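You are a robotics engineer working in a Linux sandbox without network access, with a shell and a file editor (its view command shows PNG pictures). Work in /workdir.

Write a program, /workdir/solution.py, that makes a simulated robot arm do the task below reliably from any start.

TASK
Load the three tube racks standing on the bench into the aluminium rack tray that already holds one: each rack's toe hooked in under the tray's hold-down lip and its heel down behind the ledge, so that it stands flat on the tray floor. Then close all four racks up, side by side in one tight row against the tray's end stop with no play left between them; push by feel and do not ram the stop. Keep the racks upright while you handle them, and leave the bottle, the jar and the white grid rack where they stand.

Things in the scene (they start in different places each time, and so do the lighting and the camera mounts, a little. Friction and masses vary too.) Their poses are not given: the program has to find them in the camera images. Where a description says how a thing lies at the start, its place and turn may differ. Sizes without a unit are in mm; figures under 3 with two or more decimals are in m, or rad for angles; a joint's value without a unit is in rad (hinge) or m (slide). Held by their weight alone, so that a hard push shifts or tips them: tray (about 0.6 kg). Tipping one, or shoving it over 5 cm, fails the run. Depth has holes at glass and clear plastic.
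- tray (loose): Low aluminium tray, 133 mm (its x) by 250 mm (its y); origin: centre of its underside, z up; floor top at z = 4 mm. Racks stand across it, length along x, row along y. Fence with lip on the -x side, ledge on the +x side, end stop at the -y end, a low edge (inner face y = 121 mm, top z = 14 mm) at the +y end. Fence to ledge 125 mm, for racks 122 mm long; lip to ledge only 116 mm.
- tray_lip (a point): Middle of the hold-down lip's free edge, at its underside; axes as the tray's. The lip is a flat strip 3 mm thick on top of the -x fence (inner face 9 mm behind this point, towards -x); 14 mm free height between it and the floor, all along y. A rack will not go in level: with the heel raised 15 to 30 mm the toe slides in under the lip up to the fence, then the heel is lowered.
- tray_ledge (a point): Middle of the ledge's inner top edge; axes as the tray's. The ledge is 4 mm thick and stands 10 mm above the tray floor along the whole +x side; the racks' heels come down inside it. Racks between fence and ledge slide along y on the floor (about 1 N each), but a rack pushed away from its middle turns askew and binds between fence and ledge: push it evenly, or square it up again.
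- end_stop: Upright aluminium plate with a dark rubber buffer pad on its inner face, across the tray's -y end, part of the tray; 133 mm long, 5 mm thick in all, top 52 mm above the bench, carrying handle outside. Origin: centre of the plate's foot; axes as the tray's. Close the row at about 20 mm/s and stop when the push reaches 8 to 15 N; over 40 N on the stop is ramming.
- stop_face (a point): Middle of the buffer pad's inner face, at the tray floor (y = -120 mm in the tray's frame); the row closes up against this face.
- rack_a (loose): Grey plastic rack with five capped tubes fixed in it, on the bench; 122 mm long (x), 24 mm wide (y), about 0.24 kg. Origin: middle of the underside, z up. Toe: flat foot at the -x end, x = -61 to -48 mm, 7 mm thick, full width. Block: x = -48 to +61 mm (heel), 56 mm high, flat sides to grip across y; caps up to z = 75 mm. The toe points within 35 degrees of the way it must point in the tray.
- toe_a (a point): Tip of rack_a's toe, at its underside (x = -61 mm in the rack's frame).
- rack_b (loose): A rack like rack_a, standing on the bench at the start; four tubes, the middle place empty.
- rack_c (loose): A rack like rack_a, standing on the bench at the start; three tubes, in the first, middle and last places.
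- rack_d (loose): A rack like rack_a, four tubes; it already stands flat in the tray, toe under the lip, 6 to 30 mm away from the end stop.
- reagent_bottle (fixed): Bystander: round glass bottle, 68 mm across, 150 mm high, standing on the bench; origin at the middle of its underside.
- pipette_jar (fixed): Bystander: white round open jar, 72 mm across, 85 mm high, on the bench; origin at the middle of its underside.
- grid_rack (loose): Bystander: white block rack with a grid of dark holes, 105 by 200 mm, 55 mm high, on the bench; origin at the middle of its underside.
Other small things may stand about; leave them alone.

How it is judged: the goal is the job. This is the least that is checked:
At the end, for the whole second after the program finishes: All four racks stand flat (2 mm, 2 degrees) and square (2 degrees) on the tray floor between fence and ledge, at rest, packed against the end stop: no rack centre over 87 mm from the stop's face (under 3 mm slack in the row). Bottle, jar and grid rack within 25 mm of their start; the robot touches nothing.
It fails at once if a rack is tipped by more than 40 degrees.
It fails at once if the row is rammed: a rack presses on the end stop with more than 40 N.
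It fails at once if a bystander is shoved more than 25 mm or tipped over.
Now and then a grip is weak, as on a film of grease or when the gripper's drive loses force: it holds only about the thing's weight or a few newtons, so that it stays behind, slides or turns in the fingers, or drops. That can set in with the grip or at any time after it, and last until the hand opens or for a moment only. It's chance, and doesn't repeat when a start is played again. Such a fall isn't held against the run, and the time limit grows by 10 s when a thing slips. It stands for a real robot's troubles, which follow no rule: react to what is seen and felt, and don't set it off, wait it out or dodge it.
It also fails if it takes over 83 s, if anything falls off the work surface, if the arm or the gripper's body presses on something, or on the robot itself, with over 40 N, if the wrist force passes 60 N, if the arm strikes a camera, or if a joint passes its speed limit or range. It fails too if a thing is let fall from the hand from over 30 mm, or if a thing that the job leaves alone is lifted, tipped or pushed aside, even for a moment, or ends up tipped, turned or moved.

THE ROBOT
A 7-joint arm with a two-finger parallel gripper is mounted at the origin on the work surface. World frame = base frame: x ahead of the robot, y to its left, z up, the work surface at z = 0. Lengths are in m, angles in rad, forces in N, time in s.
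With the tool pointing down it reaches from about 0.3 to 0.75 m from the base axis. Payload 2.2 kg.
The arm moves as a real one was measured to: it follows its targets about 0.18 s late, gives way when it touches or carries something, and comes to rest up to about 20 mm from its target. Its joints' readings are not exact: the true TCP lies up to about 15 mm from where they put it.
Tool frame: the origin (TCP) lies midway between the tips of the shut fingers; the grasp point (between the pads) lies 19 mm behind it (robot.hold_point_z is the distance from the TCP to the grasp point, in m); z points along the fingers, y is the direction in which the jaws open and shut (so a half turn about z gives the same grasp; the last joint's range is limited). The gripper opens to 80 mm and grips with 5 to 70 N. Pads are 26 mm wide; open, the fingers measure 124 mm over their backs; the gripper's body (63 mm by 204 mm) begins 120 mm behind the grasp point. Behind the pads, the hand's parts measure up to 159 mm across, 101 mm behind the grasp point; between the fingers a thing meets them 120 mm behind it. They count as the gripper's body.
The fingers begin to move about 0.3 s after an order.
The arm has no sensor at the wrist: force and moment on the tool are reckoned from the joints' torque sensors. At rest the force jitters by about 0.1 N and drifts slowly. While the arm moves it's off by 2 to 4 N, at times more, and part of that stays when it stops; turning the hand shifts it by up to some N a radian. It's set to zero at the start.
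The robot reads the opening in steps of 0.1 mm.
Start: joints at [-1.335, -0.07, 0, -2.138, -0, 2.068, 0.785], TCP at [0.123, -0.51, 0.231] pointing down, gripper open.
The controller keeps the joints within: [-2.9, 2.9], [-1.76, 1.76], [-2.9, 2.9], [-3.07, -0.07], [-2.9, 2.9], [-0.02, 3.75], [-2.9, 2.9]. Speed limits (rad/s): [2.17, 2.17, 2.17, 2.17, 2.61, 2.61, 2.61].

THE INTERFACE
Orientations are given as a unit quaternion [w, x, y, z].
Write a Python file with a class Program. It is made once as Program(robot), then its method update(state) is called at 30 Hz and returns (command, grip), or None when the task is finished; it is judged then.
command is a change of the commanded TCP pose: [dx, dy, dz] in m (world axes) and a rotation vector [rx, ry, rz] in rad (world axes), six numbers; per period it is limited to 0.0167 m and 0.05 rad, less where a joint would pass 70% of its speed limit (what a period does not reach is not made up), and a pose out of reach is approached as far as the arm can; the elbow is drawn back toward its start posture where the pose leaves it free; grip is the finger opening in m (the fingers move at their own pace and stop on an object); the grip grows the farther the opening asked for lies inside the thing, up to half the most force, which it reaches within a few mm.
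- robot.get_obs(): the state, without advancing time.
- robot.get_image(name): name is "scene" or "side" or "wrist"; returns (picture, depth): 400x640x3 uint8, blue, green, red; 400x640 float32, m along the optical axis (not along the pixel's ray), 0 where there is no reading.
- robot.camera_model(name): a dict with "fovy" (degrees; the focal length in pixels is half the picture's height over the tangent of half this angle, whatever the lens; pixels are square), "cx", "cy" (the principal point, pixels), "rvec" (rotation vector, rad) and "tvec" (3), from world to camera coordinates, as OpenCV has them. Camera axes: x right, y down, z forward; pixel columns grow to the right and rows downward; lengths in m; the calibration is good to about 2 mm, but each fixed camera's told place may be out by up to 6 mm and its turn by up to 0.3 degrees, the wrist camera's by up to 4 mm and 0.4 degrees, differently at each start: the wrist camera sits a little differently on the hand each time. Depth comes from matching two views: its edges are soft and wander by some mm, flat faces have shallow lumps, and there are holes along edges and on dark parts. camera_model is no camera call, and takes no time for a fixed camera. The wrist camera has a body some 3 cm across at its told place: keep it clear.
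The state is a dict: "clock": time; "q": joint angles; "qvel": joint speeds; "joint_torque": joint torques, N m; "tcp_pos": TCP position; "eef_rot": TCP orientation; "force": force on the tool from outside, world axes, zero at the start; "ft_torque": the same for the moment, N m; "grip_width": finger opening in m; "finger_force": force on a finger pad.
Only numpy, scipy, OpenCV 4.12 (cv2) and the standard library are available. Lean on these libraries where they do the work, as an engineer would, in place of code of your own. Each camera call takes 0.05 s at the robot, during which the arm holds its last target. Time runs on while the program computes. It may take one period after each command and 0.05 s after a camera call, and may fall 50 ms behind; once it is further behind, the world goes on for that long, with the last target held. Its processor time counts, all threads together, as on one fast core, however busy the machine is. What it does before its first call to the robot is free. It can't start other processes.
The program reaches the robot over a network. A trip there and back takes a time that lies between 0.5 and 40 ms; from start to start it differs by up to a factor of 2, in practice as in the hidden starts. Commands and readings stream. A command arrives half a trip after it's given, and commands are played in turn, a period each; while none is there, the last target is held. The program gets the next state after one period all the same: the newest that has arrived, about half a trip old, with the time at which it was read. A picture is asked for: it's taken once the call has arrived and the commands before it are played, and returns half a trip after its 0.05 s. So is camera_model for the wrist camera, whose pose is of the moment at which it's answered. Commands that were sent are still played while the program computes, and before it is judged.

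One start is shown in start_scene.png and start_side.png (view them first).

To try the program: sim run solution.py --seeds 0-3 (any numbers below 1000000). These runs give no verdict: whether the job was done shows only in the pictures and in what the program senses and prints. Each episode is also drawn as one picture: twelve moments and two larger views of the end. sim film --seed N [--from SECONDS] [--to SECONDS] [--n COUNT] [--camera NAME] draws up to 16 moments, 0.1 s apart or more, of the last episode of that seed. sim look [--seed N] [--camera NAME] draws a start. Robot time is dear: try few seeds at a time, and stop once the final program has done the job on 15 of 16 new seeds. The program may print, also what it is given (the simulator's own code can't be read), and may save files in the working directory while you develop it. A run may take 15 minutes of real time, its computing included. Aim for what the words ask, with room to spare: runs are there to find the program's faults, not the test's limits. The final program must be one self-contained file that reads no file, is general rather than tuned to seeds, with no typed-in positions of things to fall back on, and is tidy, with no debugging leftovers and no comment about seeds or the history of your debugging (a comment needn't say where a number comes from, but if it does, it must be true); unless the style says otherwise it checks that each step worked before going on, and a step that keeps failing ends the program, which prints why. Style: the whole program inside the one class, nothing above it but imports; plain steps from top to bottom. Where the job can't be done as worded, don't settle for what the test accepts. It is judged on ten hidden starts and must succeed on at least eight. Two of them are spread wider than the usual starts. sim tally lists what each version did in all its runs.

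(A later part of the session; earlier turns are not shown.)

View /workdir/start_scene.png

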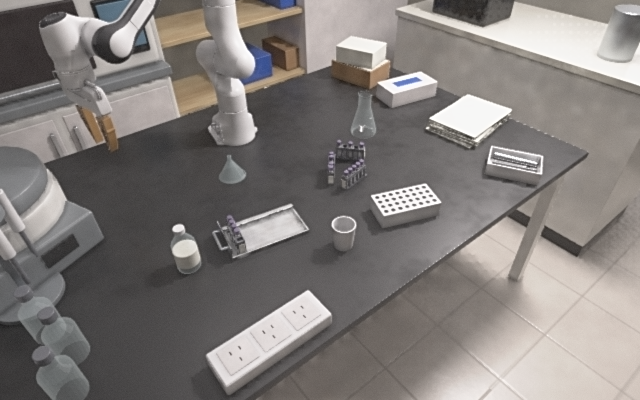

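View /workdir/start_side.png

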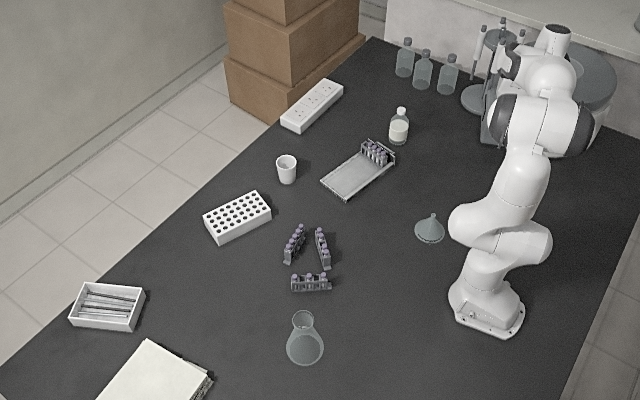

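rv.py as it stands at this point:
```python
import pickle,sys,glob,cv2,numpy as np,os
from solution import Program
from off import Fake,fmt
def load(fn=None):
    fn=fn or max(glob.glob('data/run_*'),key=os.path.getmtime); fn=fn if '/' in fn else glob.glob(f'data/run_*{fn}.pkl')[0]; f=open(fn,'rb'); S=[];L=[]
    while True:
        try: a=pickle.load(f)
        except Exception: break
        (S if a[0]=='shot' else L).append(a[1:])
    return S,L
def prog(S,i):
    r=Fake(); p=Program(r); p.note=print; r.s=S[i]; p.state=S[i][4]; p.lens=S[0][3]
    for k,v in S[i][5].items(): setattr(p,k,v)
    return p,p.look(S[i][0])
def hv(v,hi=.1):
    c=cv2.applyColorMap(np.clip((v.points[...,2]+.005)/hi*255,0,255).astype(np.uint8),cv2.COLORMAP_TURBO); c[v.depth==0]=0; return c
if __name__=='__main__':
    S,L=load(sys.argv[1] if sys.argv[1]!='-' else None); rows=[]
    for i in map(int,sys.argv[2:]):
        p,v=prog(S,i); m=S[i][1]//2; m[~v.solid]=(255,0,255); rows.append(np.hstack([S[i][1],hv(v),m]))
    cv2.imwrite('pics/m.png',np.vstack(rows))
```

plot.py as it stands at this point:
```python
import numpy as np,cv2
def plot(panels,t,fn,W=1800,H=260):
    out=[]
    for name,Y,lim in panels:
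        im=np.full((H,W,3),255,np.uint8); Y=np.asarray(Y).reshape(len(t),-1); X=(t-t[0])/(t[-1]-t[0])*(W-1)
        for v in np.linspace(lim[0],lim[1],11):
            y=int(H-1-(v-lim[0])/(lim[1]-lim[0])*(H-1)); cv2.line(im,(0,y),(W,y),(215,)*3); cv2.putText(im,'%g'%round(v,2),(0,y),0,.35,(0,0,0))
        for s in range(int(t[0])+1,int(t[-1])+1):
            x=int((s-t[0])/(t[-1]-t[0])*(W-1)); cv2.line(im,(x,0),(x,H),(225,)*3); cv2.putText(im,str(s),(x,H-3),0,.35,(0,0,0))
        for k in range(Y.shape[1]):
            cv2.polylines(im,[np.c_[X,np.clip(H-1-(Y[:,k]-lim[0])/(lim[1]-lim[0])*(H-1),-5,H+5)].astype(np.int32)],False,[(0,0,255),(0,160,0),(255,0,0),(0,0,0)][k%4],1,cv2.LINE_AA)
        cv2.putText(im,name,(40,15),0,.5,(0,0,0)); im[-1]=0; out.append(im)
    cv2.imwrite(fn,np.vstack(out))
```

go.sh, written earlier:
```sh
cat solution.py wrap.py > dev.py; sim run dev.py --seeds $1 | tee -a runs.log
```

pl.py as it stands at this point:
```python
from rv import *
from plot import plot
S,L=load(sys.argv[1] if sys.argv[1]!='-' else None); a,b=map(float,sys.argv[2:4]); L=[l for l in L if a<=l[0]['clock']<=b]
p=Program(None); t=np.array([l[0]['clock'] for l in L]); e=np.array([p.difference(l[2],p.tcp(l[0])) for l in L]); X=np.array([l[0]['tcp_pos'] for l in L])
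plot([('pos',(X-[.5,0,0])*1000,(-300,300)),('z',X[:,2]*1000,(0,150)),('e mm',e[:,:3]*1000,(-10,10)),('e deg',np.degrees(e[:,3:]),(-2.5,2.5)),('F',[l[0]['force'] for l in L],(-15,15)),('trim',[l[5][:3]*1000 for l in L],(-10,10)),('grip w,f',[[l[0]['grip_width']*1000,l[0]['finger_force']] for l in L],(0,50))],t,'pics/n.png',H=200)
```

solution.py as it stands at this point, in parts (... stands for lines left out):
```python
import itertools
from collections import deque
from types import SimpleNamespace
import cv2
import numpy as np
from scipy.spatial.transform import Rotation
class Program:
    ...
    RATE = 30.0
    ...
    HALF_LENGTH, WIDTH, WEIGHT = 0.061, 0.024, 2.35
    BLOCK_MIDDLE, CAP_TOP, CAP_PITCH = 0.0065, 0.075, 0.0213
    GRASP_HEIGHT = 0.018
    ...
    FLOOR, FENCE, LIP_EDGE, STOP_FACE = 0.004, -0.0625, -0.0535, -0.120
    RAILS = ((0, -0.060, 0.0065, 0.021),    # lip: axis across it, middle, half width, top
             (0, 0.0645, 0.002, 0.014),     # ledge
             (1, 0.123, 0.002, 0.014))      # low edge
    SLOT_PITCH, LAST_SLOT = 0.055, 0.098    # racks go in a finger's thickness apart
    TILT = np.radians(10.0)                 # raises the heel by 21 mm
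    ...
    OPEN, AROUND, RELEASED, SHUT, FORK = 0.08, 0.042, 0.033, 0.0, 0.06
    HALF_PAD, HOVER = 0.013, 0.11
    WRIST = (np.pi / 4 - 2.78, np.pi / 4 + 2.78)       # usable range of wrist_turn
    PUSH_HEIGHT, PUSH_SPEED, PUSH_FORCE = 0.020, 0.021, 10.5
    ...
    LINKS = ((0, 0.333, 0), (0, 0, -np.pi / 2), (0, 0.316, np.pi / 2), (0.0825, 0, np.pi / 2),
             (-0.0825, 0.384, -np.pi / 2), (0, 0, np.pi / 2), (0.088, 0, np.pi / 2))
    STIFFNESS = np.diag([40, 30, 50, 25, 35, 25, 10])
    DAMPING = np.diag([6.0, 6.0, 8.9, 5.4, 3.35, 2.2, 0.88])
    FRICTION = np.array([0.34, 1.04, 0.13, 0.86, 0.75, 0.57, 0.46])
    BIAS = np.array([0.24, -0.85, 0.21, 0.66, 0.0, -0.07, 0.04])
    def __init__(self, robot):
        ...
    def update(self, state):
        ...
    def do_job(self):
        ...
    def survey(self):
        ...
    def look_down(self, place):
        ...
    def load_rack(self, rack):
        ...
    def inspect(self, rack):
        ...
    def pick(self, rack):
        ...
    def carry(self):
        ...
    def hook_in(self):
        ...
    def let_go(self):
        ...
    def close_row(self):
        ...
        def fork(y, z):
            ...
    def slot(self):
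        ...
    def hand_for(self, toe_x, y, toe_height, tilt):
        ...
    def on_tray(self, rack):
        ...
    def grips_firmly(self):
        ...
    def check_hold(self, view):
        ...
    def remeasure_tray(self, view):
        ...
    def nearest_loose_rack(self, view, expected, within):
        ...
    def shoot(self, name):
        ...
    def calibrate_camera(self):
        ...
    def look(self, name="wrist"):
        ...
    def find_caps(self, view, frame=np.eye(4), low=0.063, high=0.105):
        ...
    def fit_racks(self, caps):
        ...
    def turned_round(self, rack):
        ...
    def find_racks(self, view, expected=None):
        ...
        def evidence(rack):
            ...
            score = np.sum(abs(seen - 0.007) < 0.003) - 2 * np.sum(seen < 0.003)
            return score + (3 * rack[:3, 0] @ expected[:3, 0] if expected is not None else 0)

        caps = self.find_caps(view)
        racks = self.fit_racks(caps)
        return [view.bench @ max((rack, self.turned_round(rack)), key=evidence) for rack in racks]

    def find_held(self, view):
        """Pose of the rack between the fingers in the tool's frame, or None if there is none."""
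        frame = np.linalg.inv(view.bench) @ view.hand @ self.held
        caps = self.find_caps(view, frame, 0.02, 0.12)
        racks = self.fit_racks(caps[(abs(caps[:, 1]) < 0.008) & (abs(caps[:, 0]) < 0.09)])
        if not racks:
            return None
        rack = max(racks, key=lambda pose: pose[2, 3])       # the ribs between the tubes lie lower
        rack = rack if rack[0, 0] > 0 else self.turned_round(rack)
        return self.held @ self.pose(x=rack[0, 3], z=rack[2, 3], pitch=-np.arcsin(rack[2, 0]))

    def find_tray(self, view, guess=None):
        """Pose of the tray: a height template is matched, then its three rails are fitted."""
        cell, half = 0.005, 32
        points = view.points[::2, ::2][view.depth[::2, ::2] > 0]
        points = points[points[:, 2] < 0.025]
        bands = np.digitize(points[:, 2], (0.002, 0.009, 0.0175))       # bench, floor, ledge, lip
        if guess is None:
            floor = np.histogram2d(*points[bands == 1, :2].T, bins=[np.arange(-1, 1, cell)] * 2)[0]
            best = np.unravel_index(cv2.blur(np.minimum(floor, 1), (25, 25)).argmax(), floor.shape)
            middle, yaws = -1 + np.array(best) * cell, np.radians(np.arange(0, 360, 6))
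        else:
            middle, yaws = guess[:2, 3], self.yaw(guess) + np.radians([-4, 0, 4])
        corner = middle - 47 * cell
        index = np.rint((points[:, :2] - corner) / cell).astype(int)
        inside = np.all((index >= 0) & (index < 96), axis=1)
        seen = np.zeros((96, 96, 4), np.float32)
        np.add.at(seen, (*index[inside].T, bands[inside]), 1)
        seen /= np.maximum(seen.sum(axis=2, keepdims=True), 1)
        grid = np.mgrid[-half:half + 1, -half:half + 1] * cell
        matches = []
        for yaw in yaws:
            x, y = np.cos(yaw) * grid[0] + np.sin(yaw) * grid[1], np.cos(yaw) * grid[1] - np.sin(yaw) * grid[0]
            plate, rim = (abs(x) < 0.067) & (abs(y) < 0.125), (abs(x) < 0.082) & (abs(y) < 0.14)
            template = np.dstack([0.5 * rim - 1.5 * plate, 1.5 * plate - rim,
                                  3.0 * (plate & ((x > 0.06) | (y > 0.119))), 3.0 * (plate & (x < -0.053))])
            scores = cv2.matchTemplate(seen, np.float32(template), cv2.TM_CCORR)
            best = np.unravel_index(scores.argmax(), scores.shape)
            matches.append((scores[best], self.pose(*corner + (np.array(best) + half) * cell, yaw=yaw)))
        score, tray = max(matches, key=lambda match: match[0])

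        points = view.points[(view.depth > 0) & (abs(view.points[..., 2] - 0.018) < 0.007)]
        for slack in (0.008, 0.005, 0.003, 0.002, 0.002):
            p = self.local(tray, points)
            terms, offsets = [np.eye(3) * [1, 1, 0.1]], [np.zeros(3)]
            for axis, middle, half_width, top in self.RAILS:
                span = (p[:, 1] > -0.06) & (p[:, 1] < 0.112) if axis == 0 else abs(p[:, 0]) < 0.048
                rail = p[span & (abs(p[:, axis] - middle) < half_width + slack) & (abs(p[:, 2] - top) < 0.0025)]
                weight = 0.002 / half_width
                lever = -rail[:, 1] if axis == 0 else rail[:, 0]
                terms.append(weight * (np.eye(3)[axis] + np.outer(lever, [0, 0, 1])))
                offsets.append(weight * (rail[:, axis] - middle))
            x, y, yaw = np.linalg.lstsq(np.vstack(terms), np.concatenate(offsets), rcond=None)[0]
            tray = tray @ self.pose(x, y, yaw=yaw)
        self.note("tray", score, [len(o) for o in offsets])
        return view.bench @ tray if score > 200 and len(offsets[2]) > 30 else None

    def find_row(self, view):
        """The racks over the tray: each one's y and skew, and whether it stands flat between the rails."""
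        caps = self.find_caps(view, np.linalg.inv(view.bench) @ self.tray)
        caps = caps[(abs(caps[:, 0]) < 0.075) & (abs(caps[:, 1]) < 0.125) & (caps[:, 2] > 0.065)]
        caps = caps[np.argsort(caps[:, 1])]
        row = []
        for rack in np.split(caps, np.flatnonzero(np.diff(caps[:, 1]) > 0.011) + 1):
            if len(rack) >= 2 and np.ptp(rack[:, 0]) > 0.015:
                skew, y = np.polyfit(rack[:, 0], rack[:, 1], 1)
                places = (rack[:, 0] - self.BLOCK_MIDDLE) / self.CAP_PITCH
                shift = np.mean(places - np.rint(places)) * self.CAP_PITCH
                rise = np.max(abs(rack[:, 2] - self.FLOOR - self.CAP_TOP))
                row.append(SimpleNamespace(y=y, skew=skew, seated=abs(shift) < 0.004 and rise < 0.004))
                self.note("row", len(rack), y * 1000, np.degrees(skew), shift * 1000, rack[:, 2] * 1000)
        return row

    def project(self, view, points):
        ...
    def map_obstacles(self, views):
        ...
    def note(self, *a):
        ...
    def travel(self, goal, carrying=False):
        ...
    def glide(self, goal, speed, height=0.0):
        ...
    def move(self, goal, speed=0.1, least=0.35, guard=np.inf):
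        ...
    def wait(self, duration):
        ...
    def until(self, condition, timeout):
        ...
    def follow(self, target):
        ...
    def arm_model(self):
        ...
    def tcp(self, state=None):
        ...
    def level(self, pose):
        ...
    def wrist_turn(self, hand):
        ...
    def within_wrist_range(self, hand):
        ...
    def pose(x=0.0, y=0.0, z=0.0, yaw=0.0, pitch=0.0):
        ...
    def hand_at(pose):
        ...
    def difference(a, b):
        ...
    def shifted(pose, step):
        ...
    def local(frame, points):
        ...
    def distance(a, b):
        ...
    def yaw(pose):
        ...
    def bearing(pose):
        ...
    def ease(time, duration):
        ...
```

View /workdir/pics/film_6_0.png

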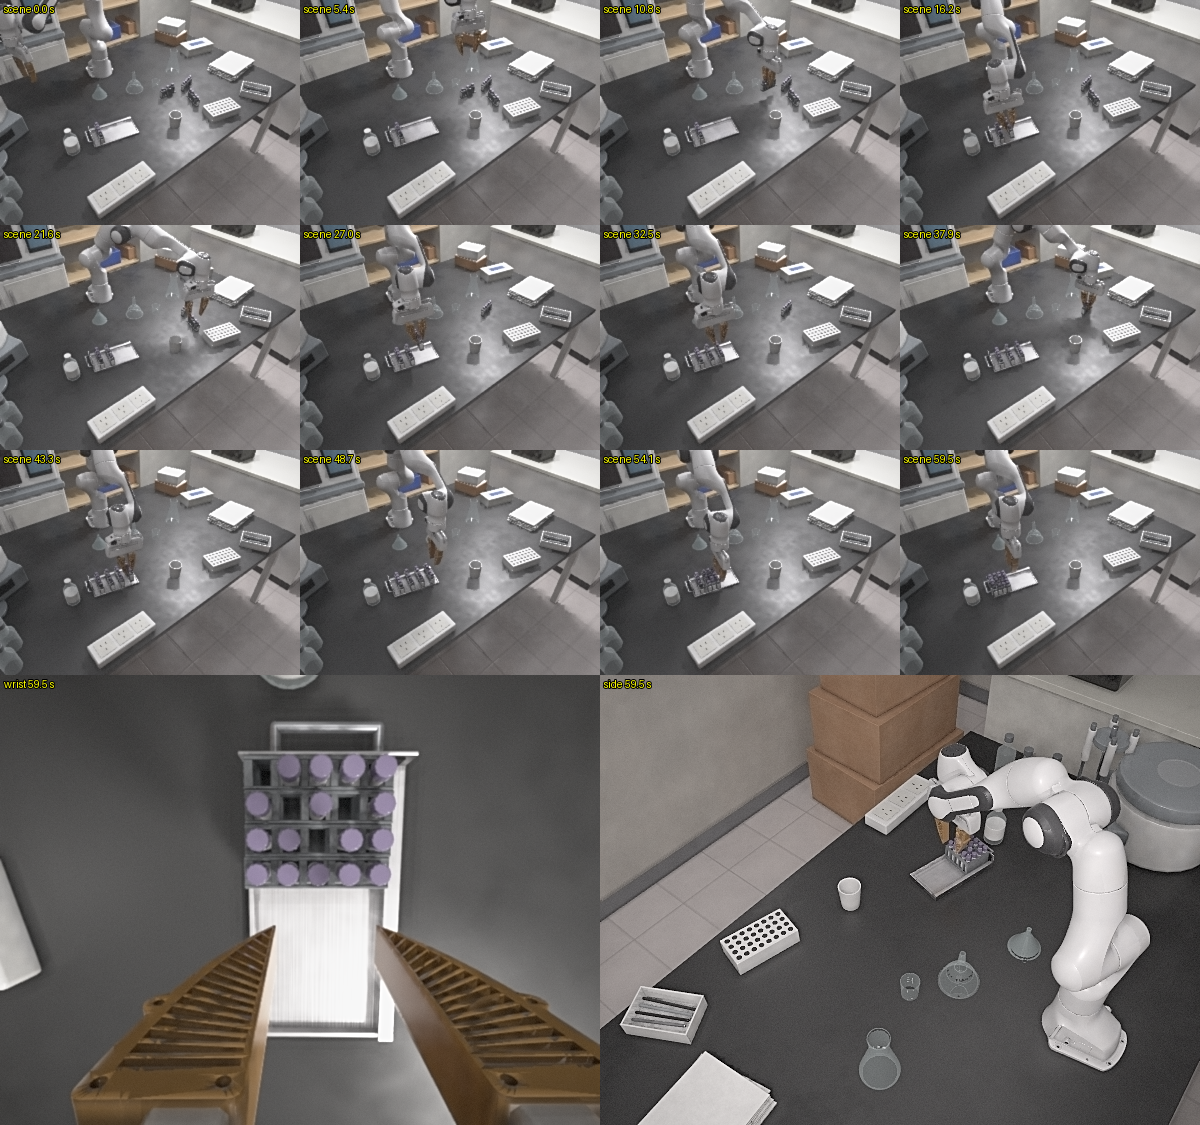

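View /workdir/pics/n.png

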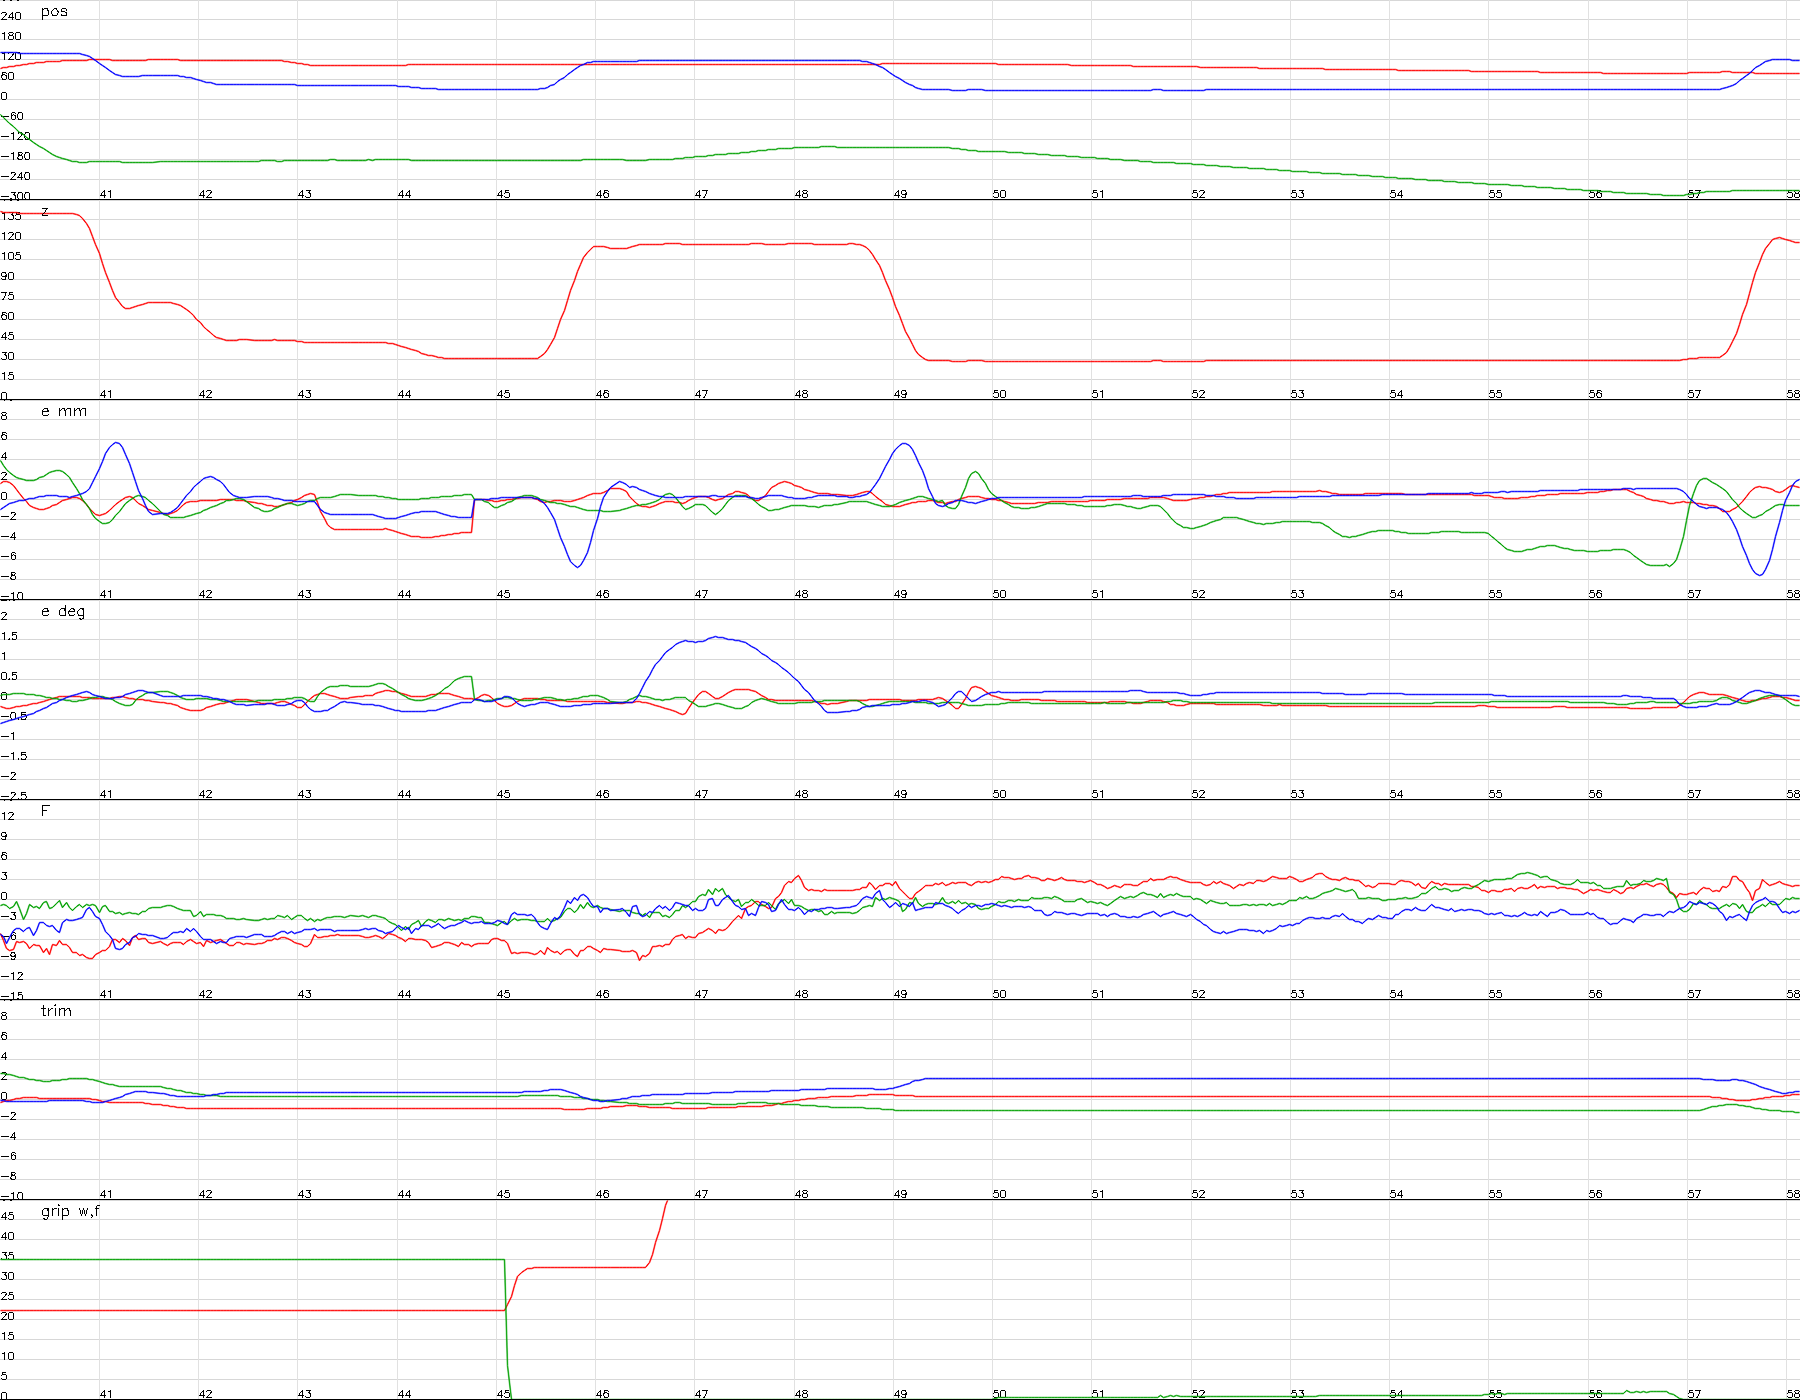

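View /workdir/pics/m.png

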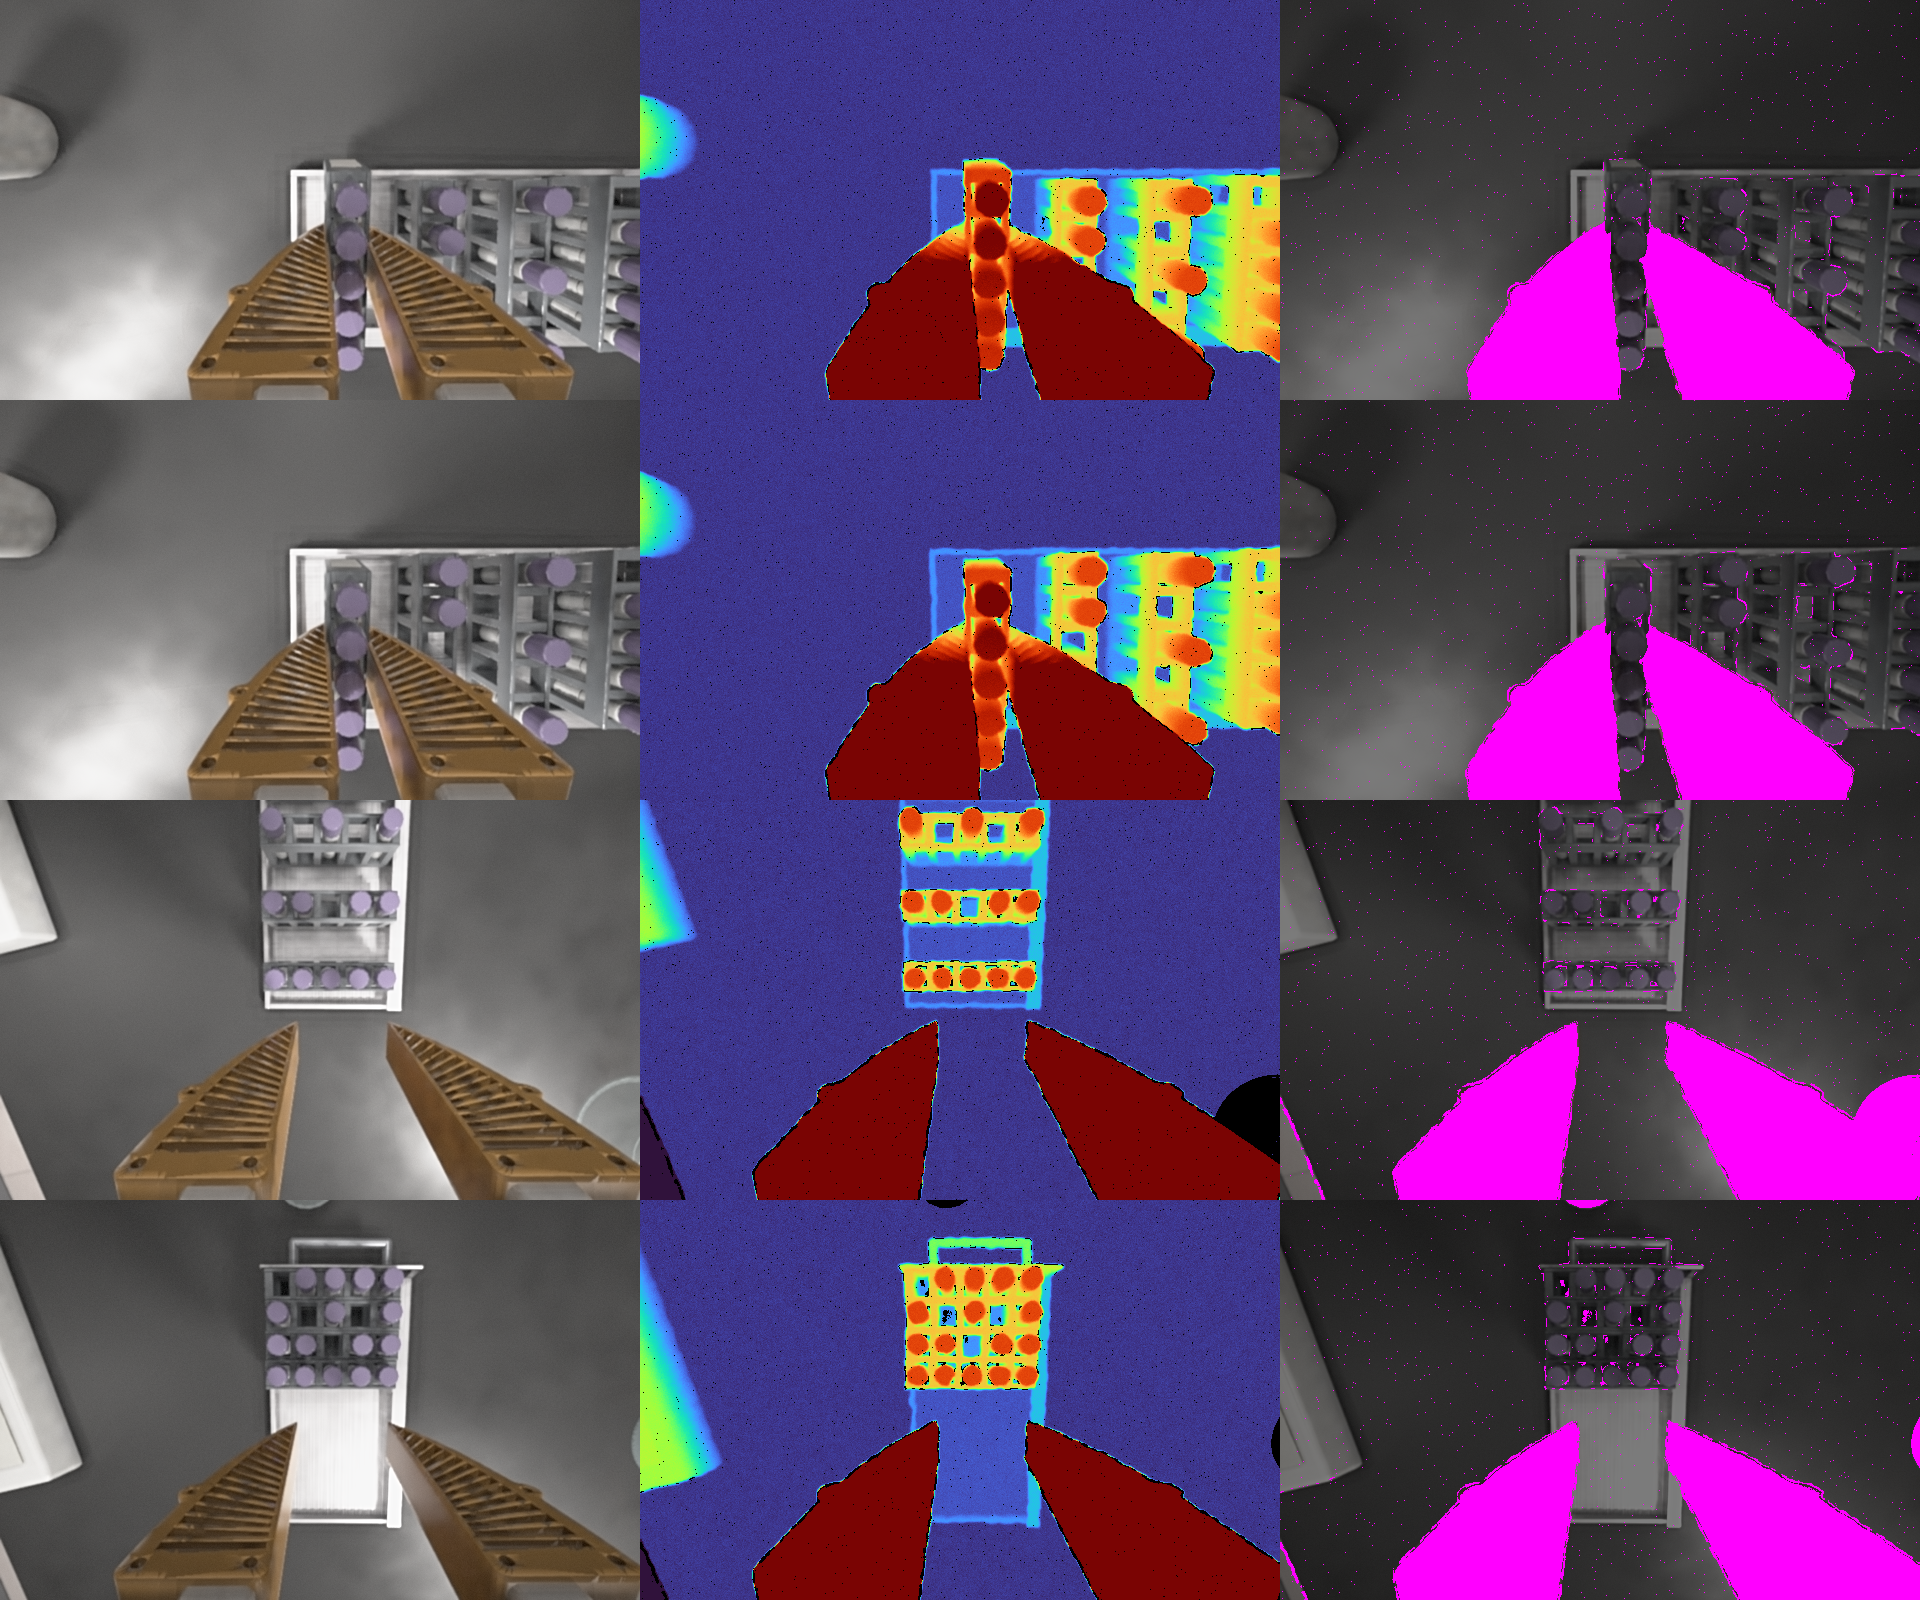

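```bash
cd /workdir; cat > push.py <<'E'
from rv import *
from plot import plot
ims=[]
for fn in sys.argv[1:]:
    S,L=load(fn if fn!='-' else None); p=Program(None); T=S[-1][5]['tray']
    L=[l for l in L if abs(l[4]-p.FORK)<1e-6 and l[0]['tcp_pos'][2]<.045]
    if not L: continue
    t=np.array([l[0]['clock'] for l in L]); F=np.array([l[0]['force']@T[:3,1] for l in L]); e=np.array([-p.difference(l[2],p.tcp(l[0]))[:3]@T[:3,1] for l in L])
    plot([(fn+' r:F g:2*finger b:lag mm',np.c_[F-F[5:20].mean(),[2*l[0]['finger_force'] for l in L],e*1000],(-2,18))],t,'pics/n.png',W=900,H=300); ims.append(cv2.imread('pics/n.png'))
if len(ims)%2: ims.append(ims[0]*0)
cv2.imwrite('pics/n.png',np.vstack([np.hstack(ims[i:i+2]) for i in range(0,len(ims),2)]))
E
python3 - <<'E'
s=open('solution.py').read()
s=s.replace('''        self.note("tray", score, [len(o) for o in offsets])\n''','').replace('''                self.note("row", len(rack), y * 1000, np.degrees(skew), shift * 1000, rack[:, 2] * 1000)\n''','')
open('solution.py','w').write(s)
s=open('wrap.py').read()
a=s.index("    def find_held"); 
s=s[:a]+'''    def tag(s): return '%.1f #%d'%(s.state['clock'],s.n-1)
    def check_hold(s,*a):
        r=Base.check_hold(s,*a)
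        if not r: print(s.tag(),'held',fmt(s.held),'w %.1f f %.1f'%(s.state['grip_width']*1000,s.state['finger_force']))
        return r
    def find_held(s,*a):
        r=Base.find_held(s,*a)
        if r is None: print(s.tag(),'held None')
        return r
    def pick(s,r):
        print(s.tag(),'pick',fmt(r),'turn %.0f'%np.degrees(s.wrist_turn(r))); return (yield from Base.pick(s,r))
    def survey(s):
        yield from Base.survey(s); print(s.tag(),'tray',fmt(s.tray),[fmt(x) for x in s.waiting])
    def find_tray(s,*a):
        r=Base.find_tray(s,*a)
        if r is None: print(s.tag(),'tray None')
        return r
    def find_row(s,*a):
        r=Base.find_row(s,*a); print(s.tag(),'row',' '.join('%.1f/%.1f%s'%(x.y*1000,np.degrees(x.skew),'' if x.seated else '!') for x in r),'tray',fmt(s.tray)); return r
'''
open('wrap.py','w').write(s)
E
sh go.sh 1-6; python3 push.py $(ls -t data/run_* | head -7)
```

View /workdir/pics/n.png

```text
seed 1: ran (58.54 s, 0.07 s of it while the program computed)
  peaks (forces smoothed over 0.04 s; joint_speed as a share of its limit): {'wrist_N': 5.04, 'joint_speed': 0.54}
  printed:
    data/run_216782008.pkl
    2.5 #3 row -89.6/-0.3 tray [609.2, -202.2, 10.7, 14.3, 0.2]
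    5.4 #5 tray [609.2, -202.2, 10.7, 14.3, 0.2] [[446.0, 117.3, 6.2, 112.3, -0.9], [566.5, 26.8, 11.8, 118.9, -1.0], [512.5, 334.9, 8.8, 89.9, -0.2]]
    8.3 #6 pick [557.8, 21.8, 7.0, 118.9, -1.0] turn 117
    19.3 #11 row -89.8/-0.4 -33.8/0.2 tray [606.4, -203.9, 7.2, 14.2, 0.3]
    21.7 #12 pick [438.7, 124.8, 6.2, 112.3, -0.6] turn 96
    32.5 #17 row -90.1/0.4 -33.5/0.4 21.7/-0.5 tray [606.7, -203.1, 8.1, 14.6, 0.4]
    34.9 #18 pick [514.6, 337.4, 7.0, 90.7, -0.1] turn 57
    45.9 #23 row -90.3/0.2 -33.5/1.1 22.3/-0.5 77.8/-0.2 tray [607.5, -202.0, 8.8, 15.5, 0.5]
    55.8 push 6.8 5.5 -23.9
    57.2 #25 row -105.5/1.1 -81.8/0.8 -58.2/0.7 -34.1/0.6 tray [609.3, -212.4, 9.1, 14.9, 0.5]
    Done: four racks stand in a closed row against the end stop.
seed 2: ran (61.67 s, 0.08 s of it while the program computed)
  peaks (forces smoothed over 0.04 s; joint_speed as a share of its limit): {'wrist_N': 4.92, 'joint_speed': 0.54}
  printed:
    data/run_216781802.pkl
    2.5 #3 row -82.8/-1.4 tray [451.4, -253.5, 9.0, -10.9, 0.8]
    4.4 #4 tray [451.4, -253.5, 9.0, -10.9, 0.8] [[574.3, 183.4, 10.0, -9.7, 1.5], [630.9, 331.2, 10.0, 147.2, -1.3], [594.2, 75.5, 11.4, 154.4, -1.2]]
    7.8 #5 pick [587.8, 71.7, 5.8, 155.6, -1.1] turn 149
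    19.9 #10 row -83.4/1.7 -26.9/-0.1 tray [447.6, -249.7, 5.0, -10.6, 0.7]
    22.1 #11 pick [572.6, 180.4, 5.4, -10.2, 1.5] turn -28
    32.9 #16 row -83.3/-0.0 -26.8/-0.2 28.9/-0.2 tray [449.7, -248.7, 5.9, -10.5, 0.8]
    36.5 #17 pick [630.6, 333.1, 6.6, 146.9, -0.8] turn 119
    48.6 #22 row -83.4/-0.3 -26.9/0.5 29.2/0.3 85.7/0.3 tray [451.9, -247.7, 6.8, -10.2, 1.0]
    58.9 push 4.2 5.3 -25.8
    60.3 #24 row -106.3/0.5 -82.3/0.5 -58.8/0.7 -34.9/0.9 tray [447.9, -256.7, 6.6, -10.9, 0.6]
    Done: four racks stand in a closed row against the end stop.
seed 3: ran (54.13 s, 0.07 s of it while the program computed)
  peaks (forces smoothed over 0.04 s; joint_speed as a share of its limit): {'wrist_N': 5.03, 'joint_speed': 0.61}
  printed:
    data/run_216781893.pkl
    2.5 #3 row -92.4/-0.5 tray [571.2, -82.7, 5.4, 3.8, 0.5]
    4.3 #4 tray [571.2, -82.7, 5.4, 3.8, 0.5] [[603.3, 164.4, 9.5, -16.8, 1.4], [498.5, 368.9, 6.2, -86.1, 0.4], [440.8, 266.0, 5.6, -73.7, 0.9]]
    6.1 #5 pick [601.0, 160.8, 6.5, -17.3, 1.4] turn -32
    16.4 #10 row -91.3/-1.1 -36.0/0.1 tray [573.3, -81.3, 5.6, 3.8, 0.7]
    18.4 #11 pick [442.8, 266.0, 5.5, -73.0, 0.7] turn -104
    28.9 #16 row -91.5/0.6 -36.8/2.6 19.2/0.3 tray [575.2, -81.0, 6.2, 3.8, 0.8]
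    31.0 #17 pick [502.3, 369.7, 6.9, -86.2, 0.0] turn -123
    41.6 #22 row -92.3/0.6 -35.9/1.3 19.1/0.9 75.1/-4.3 tray [577.1, -79.6, 6.6, 3.6, 0.9]
    51.4 push 3.1 5.6 -23.8
    52.8 #24 row -107.4/0.7 -83.4/0.3 -59.6/0.4 -35.6/0.4 tray [577.0, -88.4, 7.2, 3.0, 1.1]
    Done: four racks stand in a closed row against the end stop.
seed 4: ran (72.36 s, 0.11 s of it while the program computed)
  peaks (forces smoothed over 0.04 s; joint_speed as a share of its limit): {'wrist_N': 9.96, 'joint_speed': 0.52}
  printed:
    data/run_216781949.pkl
    2.5 #3 row -92.6/-0.5 tray [541.6, -67.6, 3.5, -10.6, 0.7]
    4.4 #4 tray [541.6, -67.6, 3.5, -10.6, 0.7] [[519.0, 193.3, 6.1, -121.2, -0.3], [674.8, 111.0, 9.8, 110.0, -1.1], [551.3, 406.5, 5.2, -153.4, -0.7]]
    6.9 #5 pick [669.9, 103.1, 4.3, 110.7, -0.9] turn 102
    18.3 #10 row -91.4/-0.0 -35.8/1.0 tray [544.6, -63.8, 3.2, -10.7, 0.9]
    23.3 #11 pick [515.4, 191.2, 3.0, -120.6, -0.3] turn 219
    36.9 #16 row -91.1/0.6 -34.7/-0.0 18.9/4.1 tray [545.3, -63.3, 3.7, -10.0, 1.0]
    41.5 #17 pick [554.6, 408.4, 3.9, -153.5, -1.0] turn 170
    44.4 #18 held [-5.4, 0.0, 24.2, 0.0, -0.2] w 22.1 f 35.0
    The rack slipped as it was lifted.
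    The rack is not in its slot: taking it again.
    46.8 #19 pick [557.1, 406.5, 4.4, -153.7, -1.0] turn 170
    60.0 #24 row -91.8/0.3 -35.6/1.4 18.8/4.6 73.5/1.0 tray [546.6, -62.0, 4.0, -9.8, 1.1]
    69.6 push 3.3 5.0 -23.3
    71.0 #26 row -106.0/0.9 -82.2/0.5 -58.4/0.3 -34.5/0.3 tray [544.4, -70.7, 4.4, -10.1, 1.1]
    Done: four racks stand in a closed row against the end stop.
seed 5: ran (57.08 s, 0.07 s of it while the program computed)
  peaks (forces smoothed over 0.04 s; joint_speed as a share of its limit): {'wrist_N': 4.36, 'joint_speed': 0.59}
  printed:
    data/run_216915313.pkl
    2.5 #3 row -92.2/-1.0 tray [609.5, -256.5, 9.2, -4.9, 0.7]
    4.3 #4 tray [609.5, -256.5, 9.2, -4.9, 0.7] [[562.3, 50.1, 9.1, -82.0, 0.7], [445.8, 161.6, 5.5, -95.1, 0.5], [604.1, 338.3, 8.1, -17.3, 1.1]]
    7.4 #5 pick [555.6, 44.1, 4.2, -82.1, 1.0] turn -87
    17.8 #10 row -91.4/-0.4 -36.4/0.2 tray [605.8, -257.3, 4.6, -5.3, 0.7]
    20.1 #11 pick [441.7, 159.2, 3.7, -95.2, 0.4] turn -115
    30.9 #16 row -91.6/-0.8 -37.1/0.7 19.1/-0.2 tray [607.3, -256.5, 5.6, -4.7, 0.8]
    33.4 #17 pick [607.5, 337.3, 5.2, -17.4, 1.8] turn -46
    44.6 #22 row -91.3/-0.6 -35.8/-0.2 20.0/-0.5 75.4/0.4 tray [608.3, -256.1, 6.3, -4.4, 0.9]
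    54.4 push 1.9 5.7 -24.2
    55.7 #24 row -106.2/0.1 -82.4/0.6 -58.7/0.5 -34.5/0.3 tray [606.4, -266.1, 6.5, -5.2, 0.7]
    Done: four racks stand in a closed row against the end stop.
seed 6: ran (64.88 s, 0.1 s of it while the program computed)
  peaks (forces smoothed over 0.04 s; joint_speed as a share of its limit): {'wrist_N': 4.98, 'joint_speed': 0.51}
  printed:
    data/run_216924626.pkl
    2.5 #3 row -86.4/-0.3 tray [606.6, -231.7, 11.1, -2.4, 0.6]
    4.4 #4 tray [606.6, -231.7, 11.1, -2.4, 0.6] [[569.0, 310.3, 10.2, 160.0, -1.3], [443.2, 380.3, 7.0, -155.5, -1.0], [620.0, 95.7, 12.5, 130.4, -1.3]]
    7.3 #5 pick [614.5, 89.8, 8.6, 131.2, -1.5] turn 123
    18.8 #10 row -86.1/0.6 -30.9/0.5 tray [602.3, -233.0, 7.9, -2.3, 0.5]
    22.6 #11 pick [568.8, 310.3, 8.4, 160.4, -1.2] turn 132
    34.6 #16 row -86.5/0.2 -30.9/1.0 24.9/0.4 tray [603.6, -232.4, 8.8, -2.0, 0.7]
    39.2 #17 pick [444.1, 385.4, 7.9, -155.3, -1.0] turn 164
    52.1 #22 row -86.4/0.1 -31.0/0.9 25.2/0.9 80.3/0.4 tray [605.5, -231.9, 9.5, -1.5, 0.7]
    62.2 push 5.5 5.3 -23.5
    63.5 #24 row -107.4/0.7 -83.4/1.0 -59.4/0.7 -35.4/0.7 tray [603.9, -239.8, 9.8, -2.2, 0.8]
    Done: four racks stand in a closed row against the end stop.
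seed 1 drawn, picture: /workdir/pics/film_12_1.png
seed 2 drawn, picture: /workdir/pics/film_12_2.png
seed 3 drawn, picture: /workdir/pics/film_12_3.png
seed 4 drawn, picture: /workdir/pics/film_12_4.png
seed 5 drawn, picture: /workdir/pics/film_12_5.png
seed 6 drawn, picture: /workdir/pics/film_12_6.png
6 run
```

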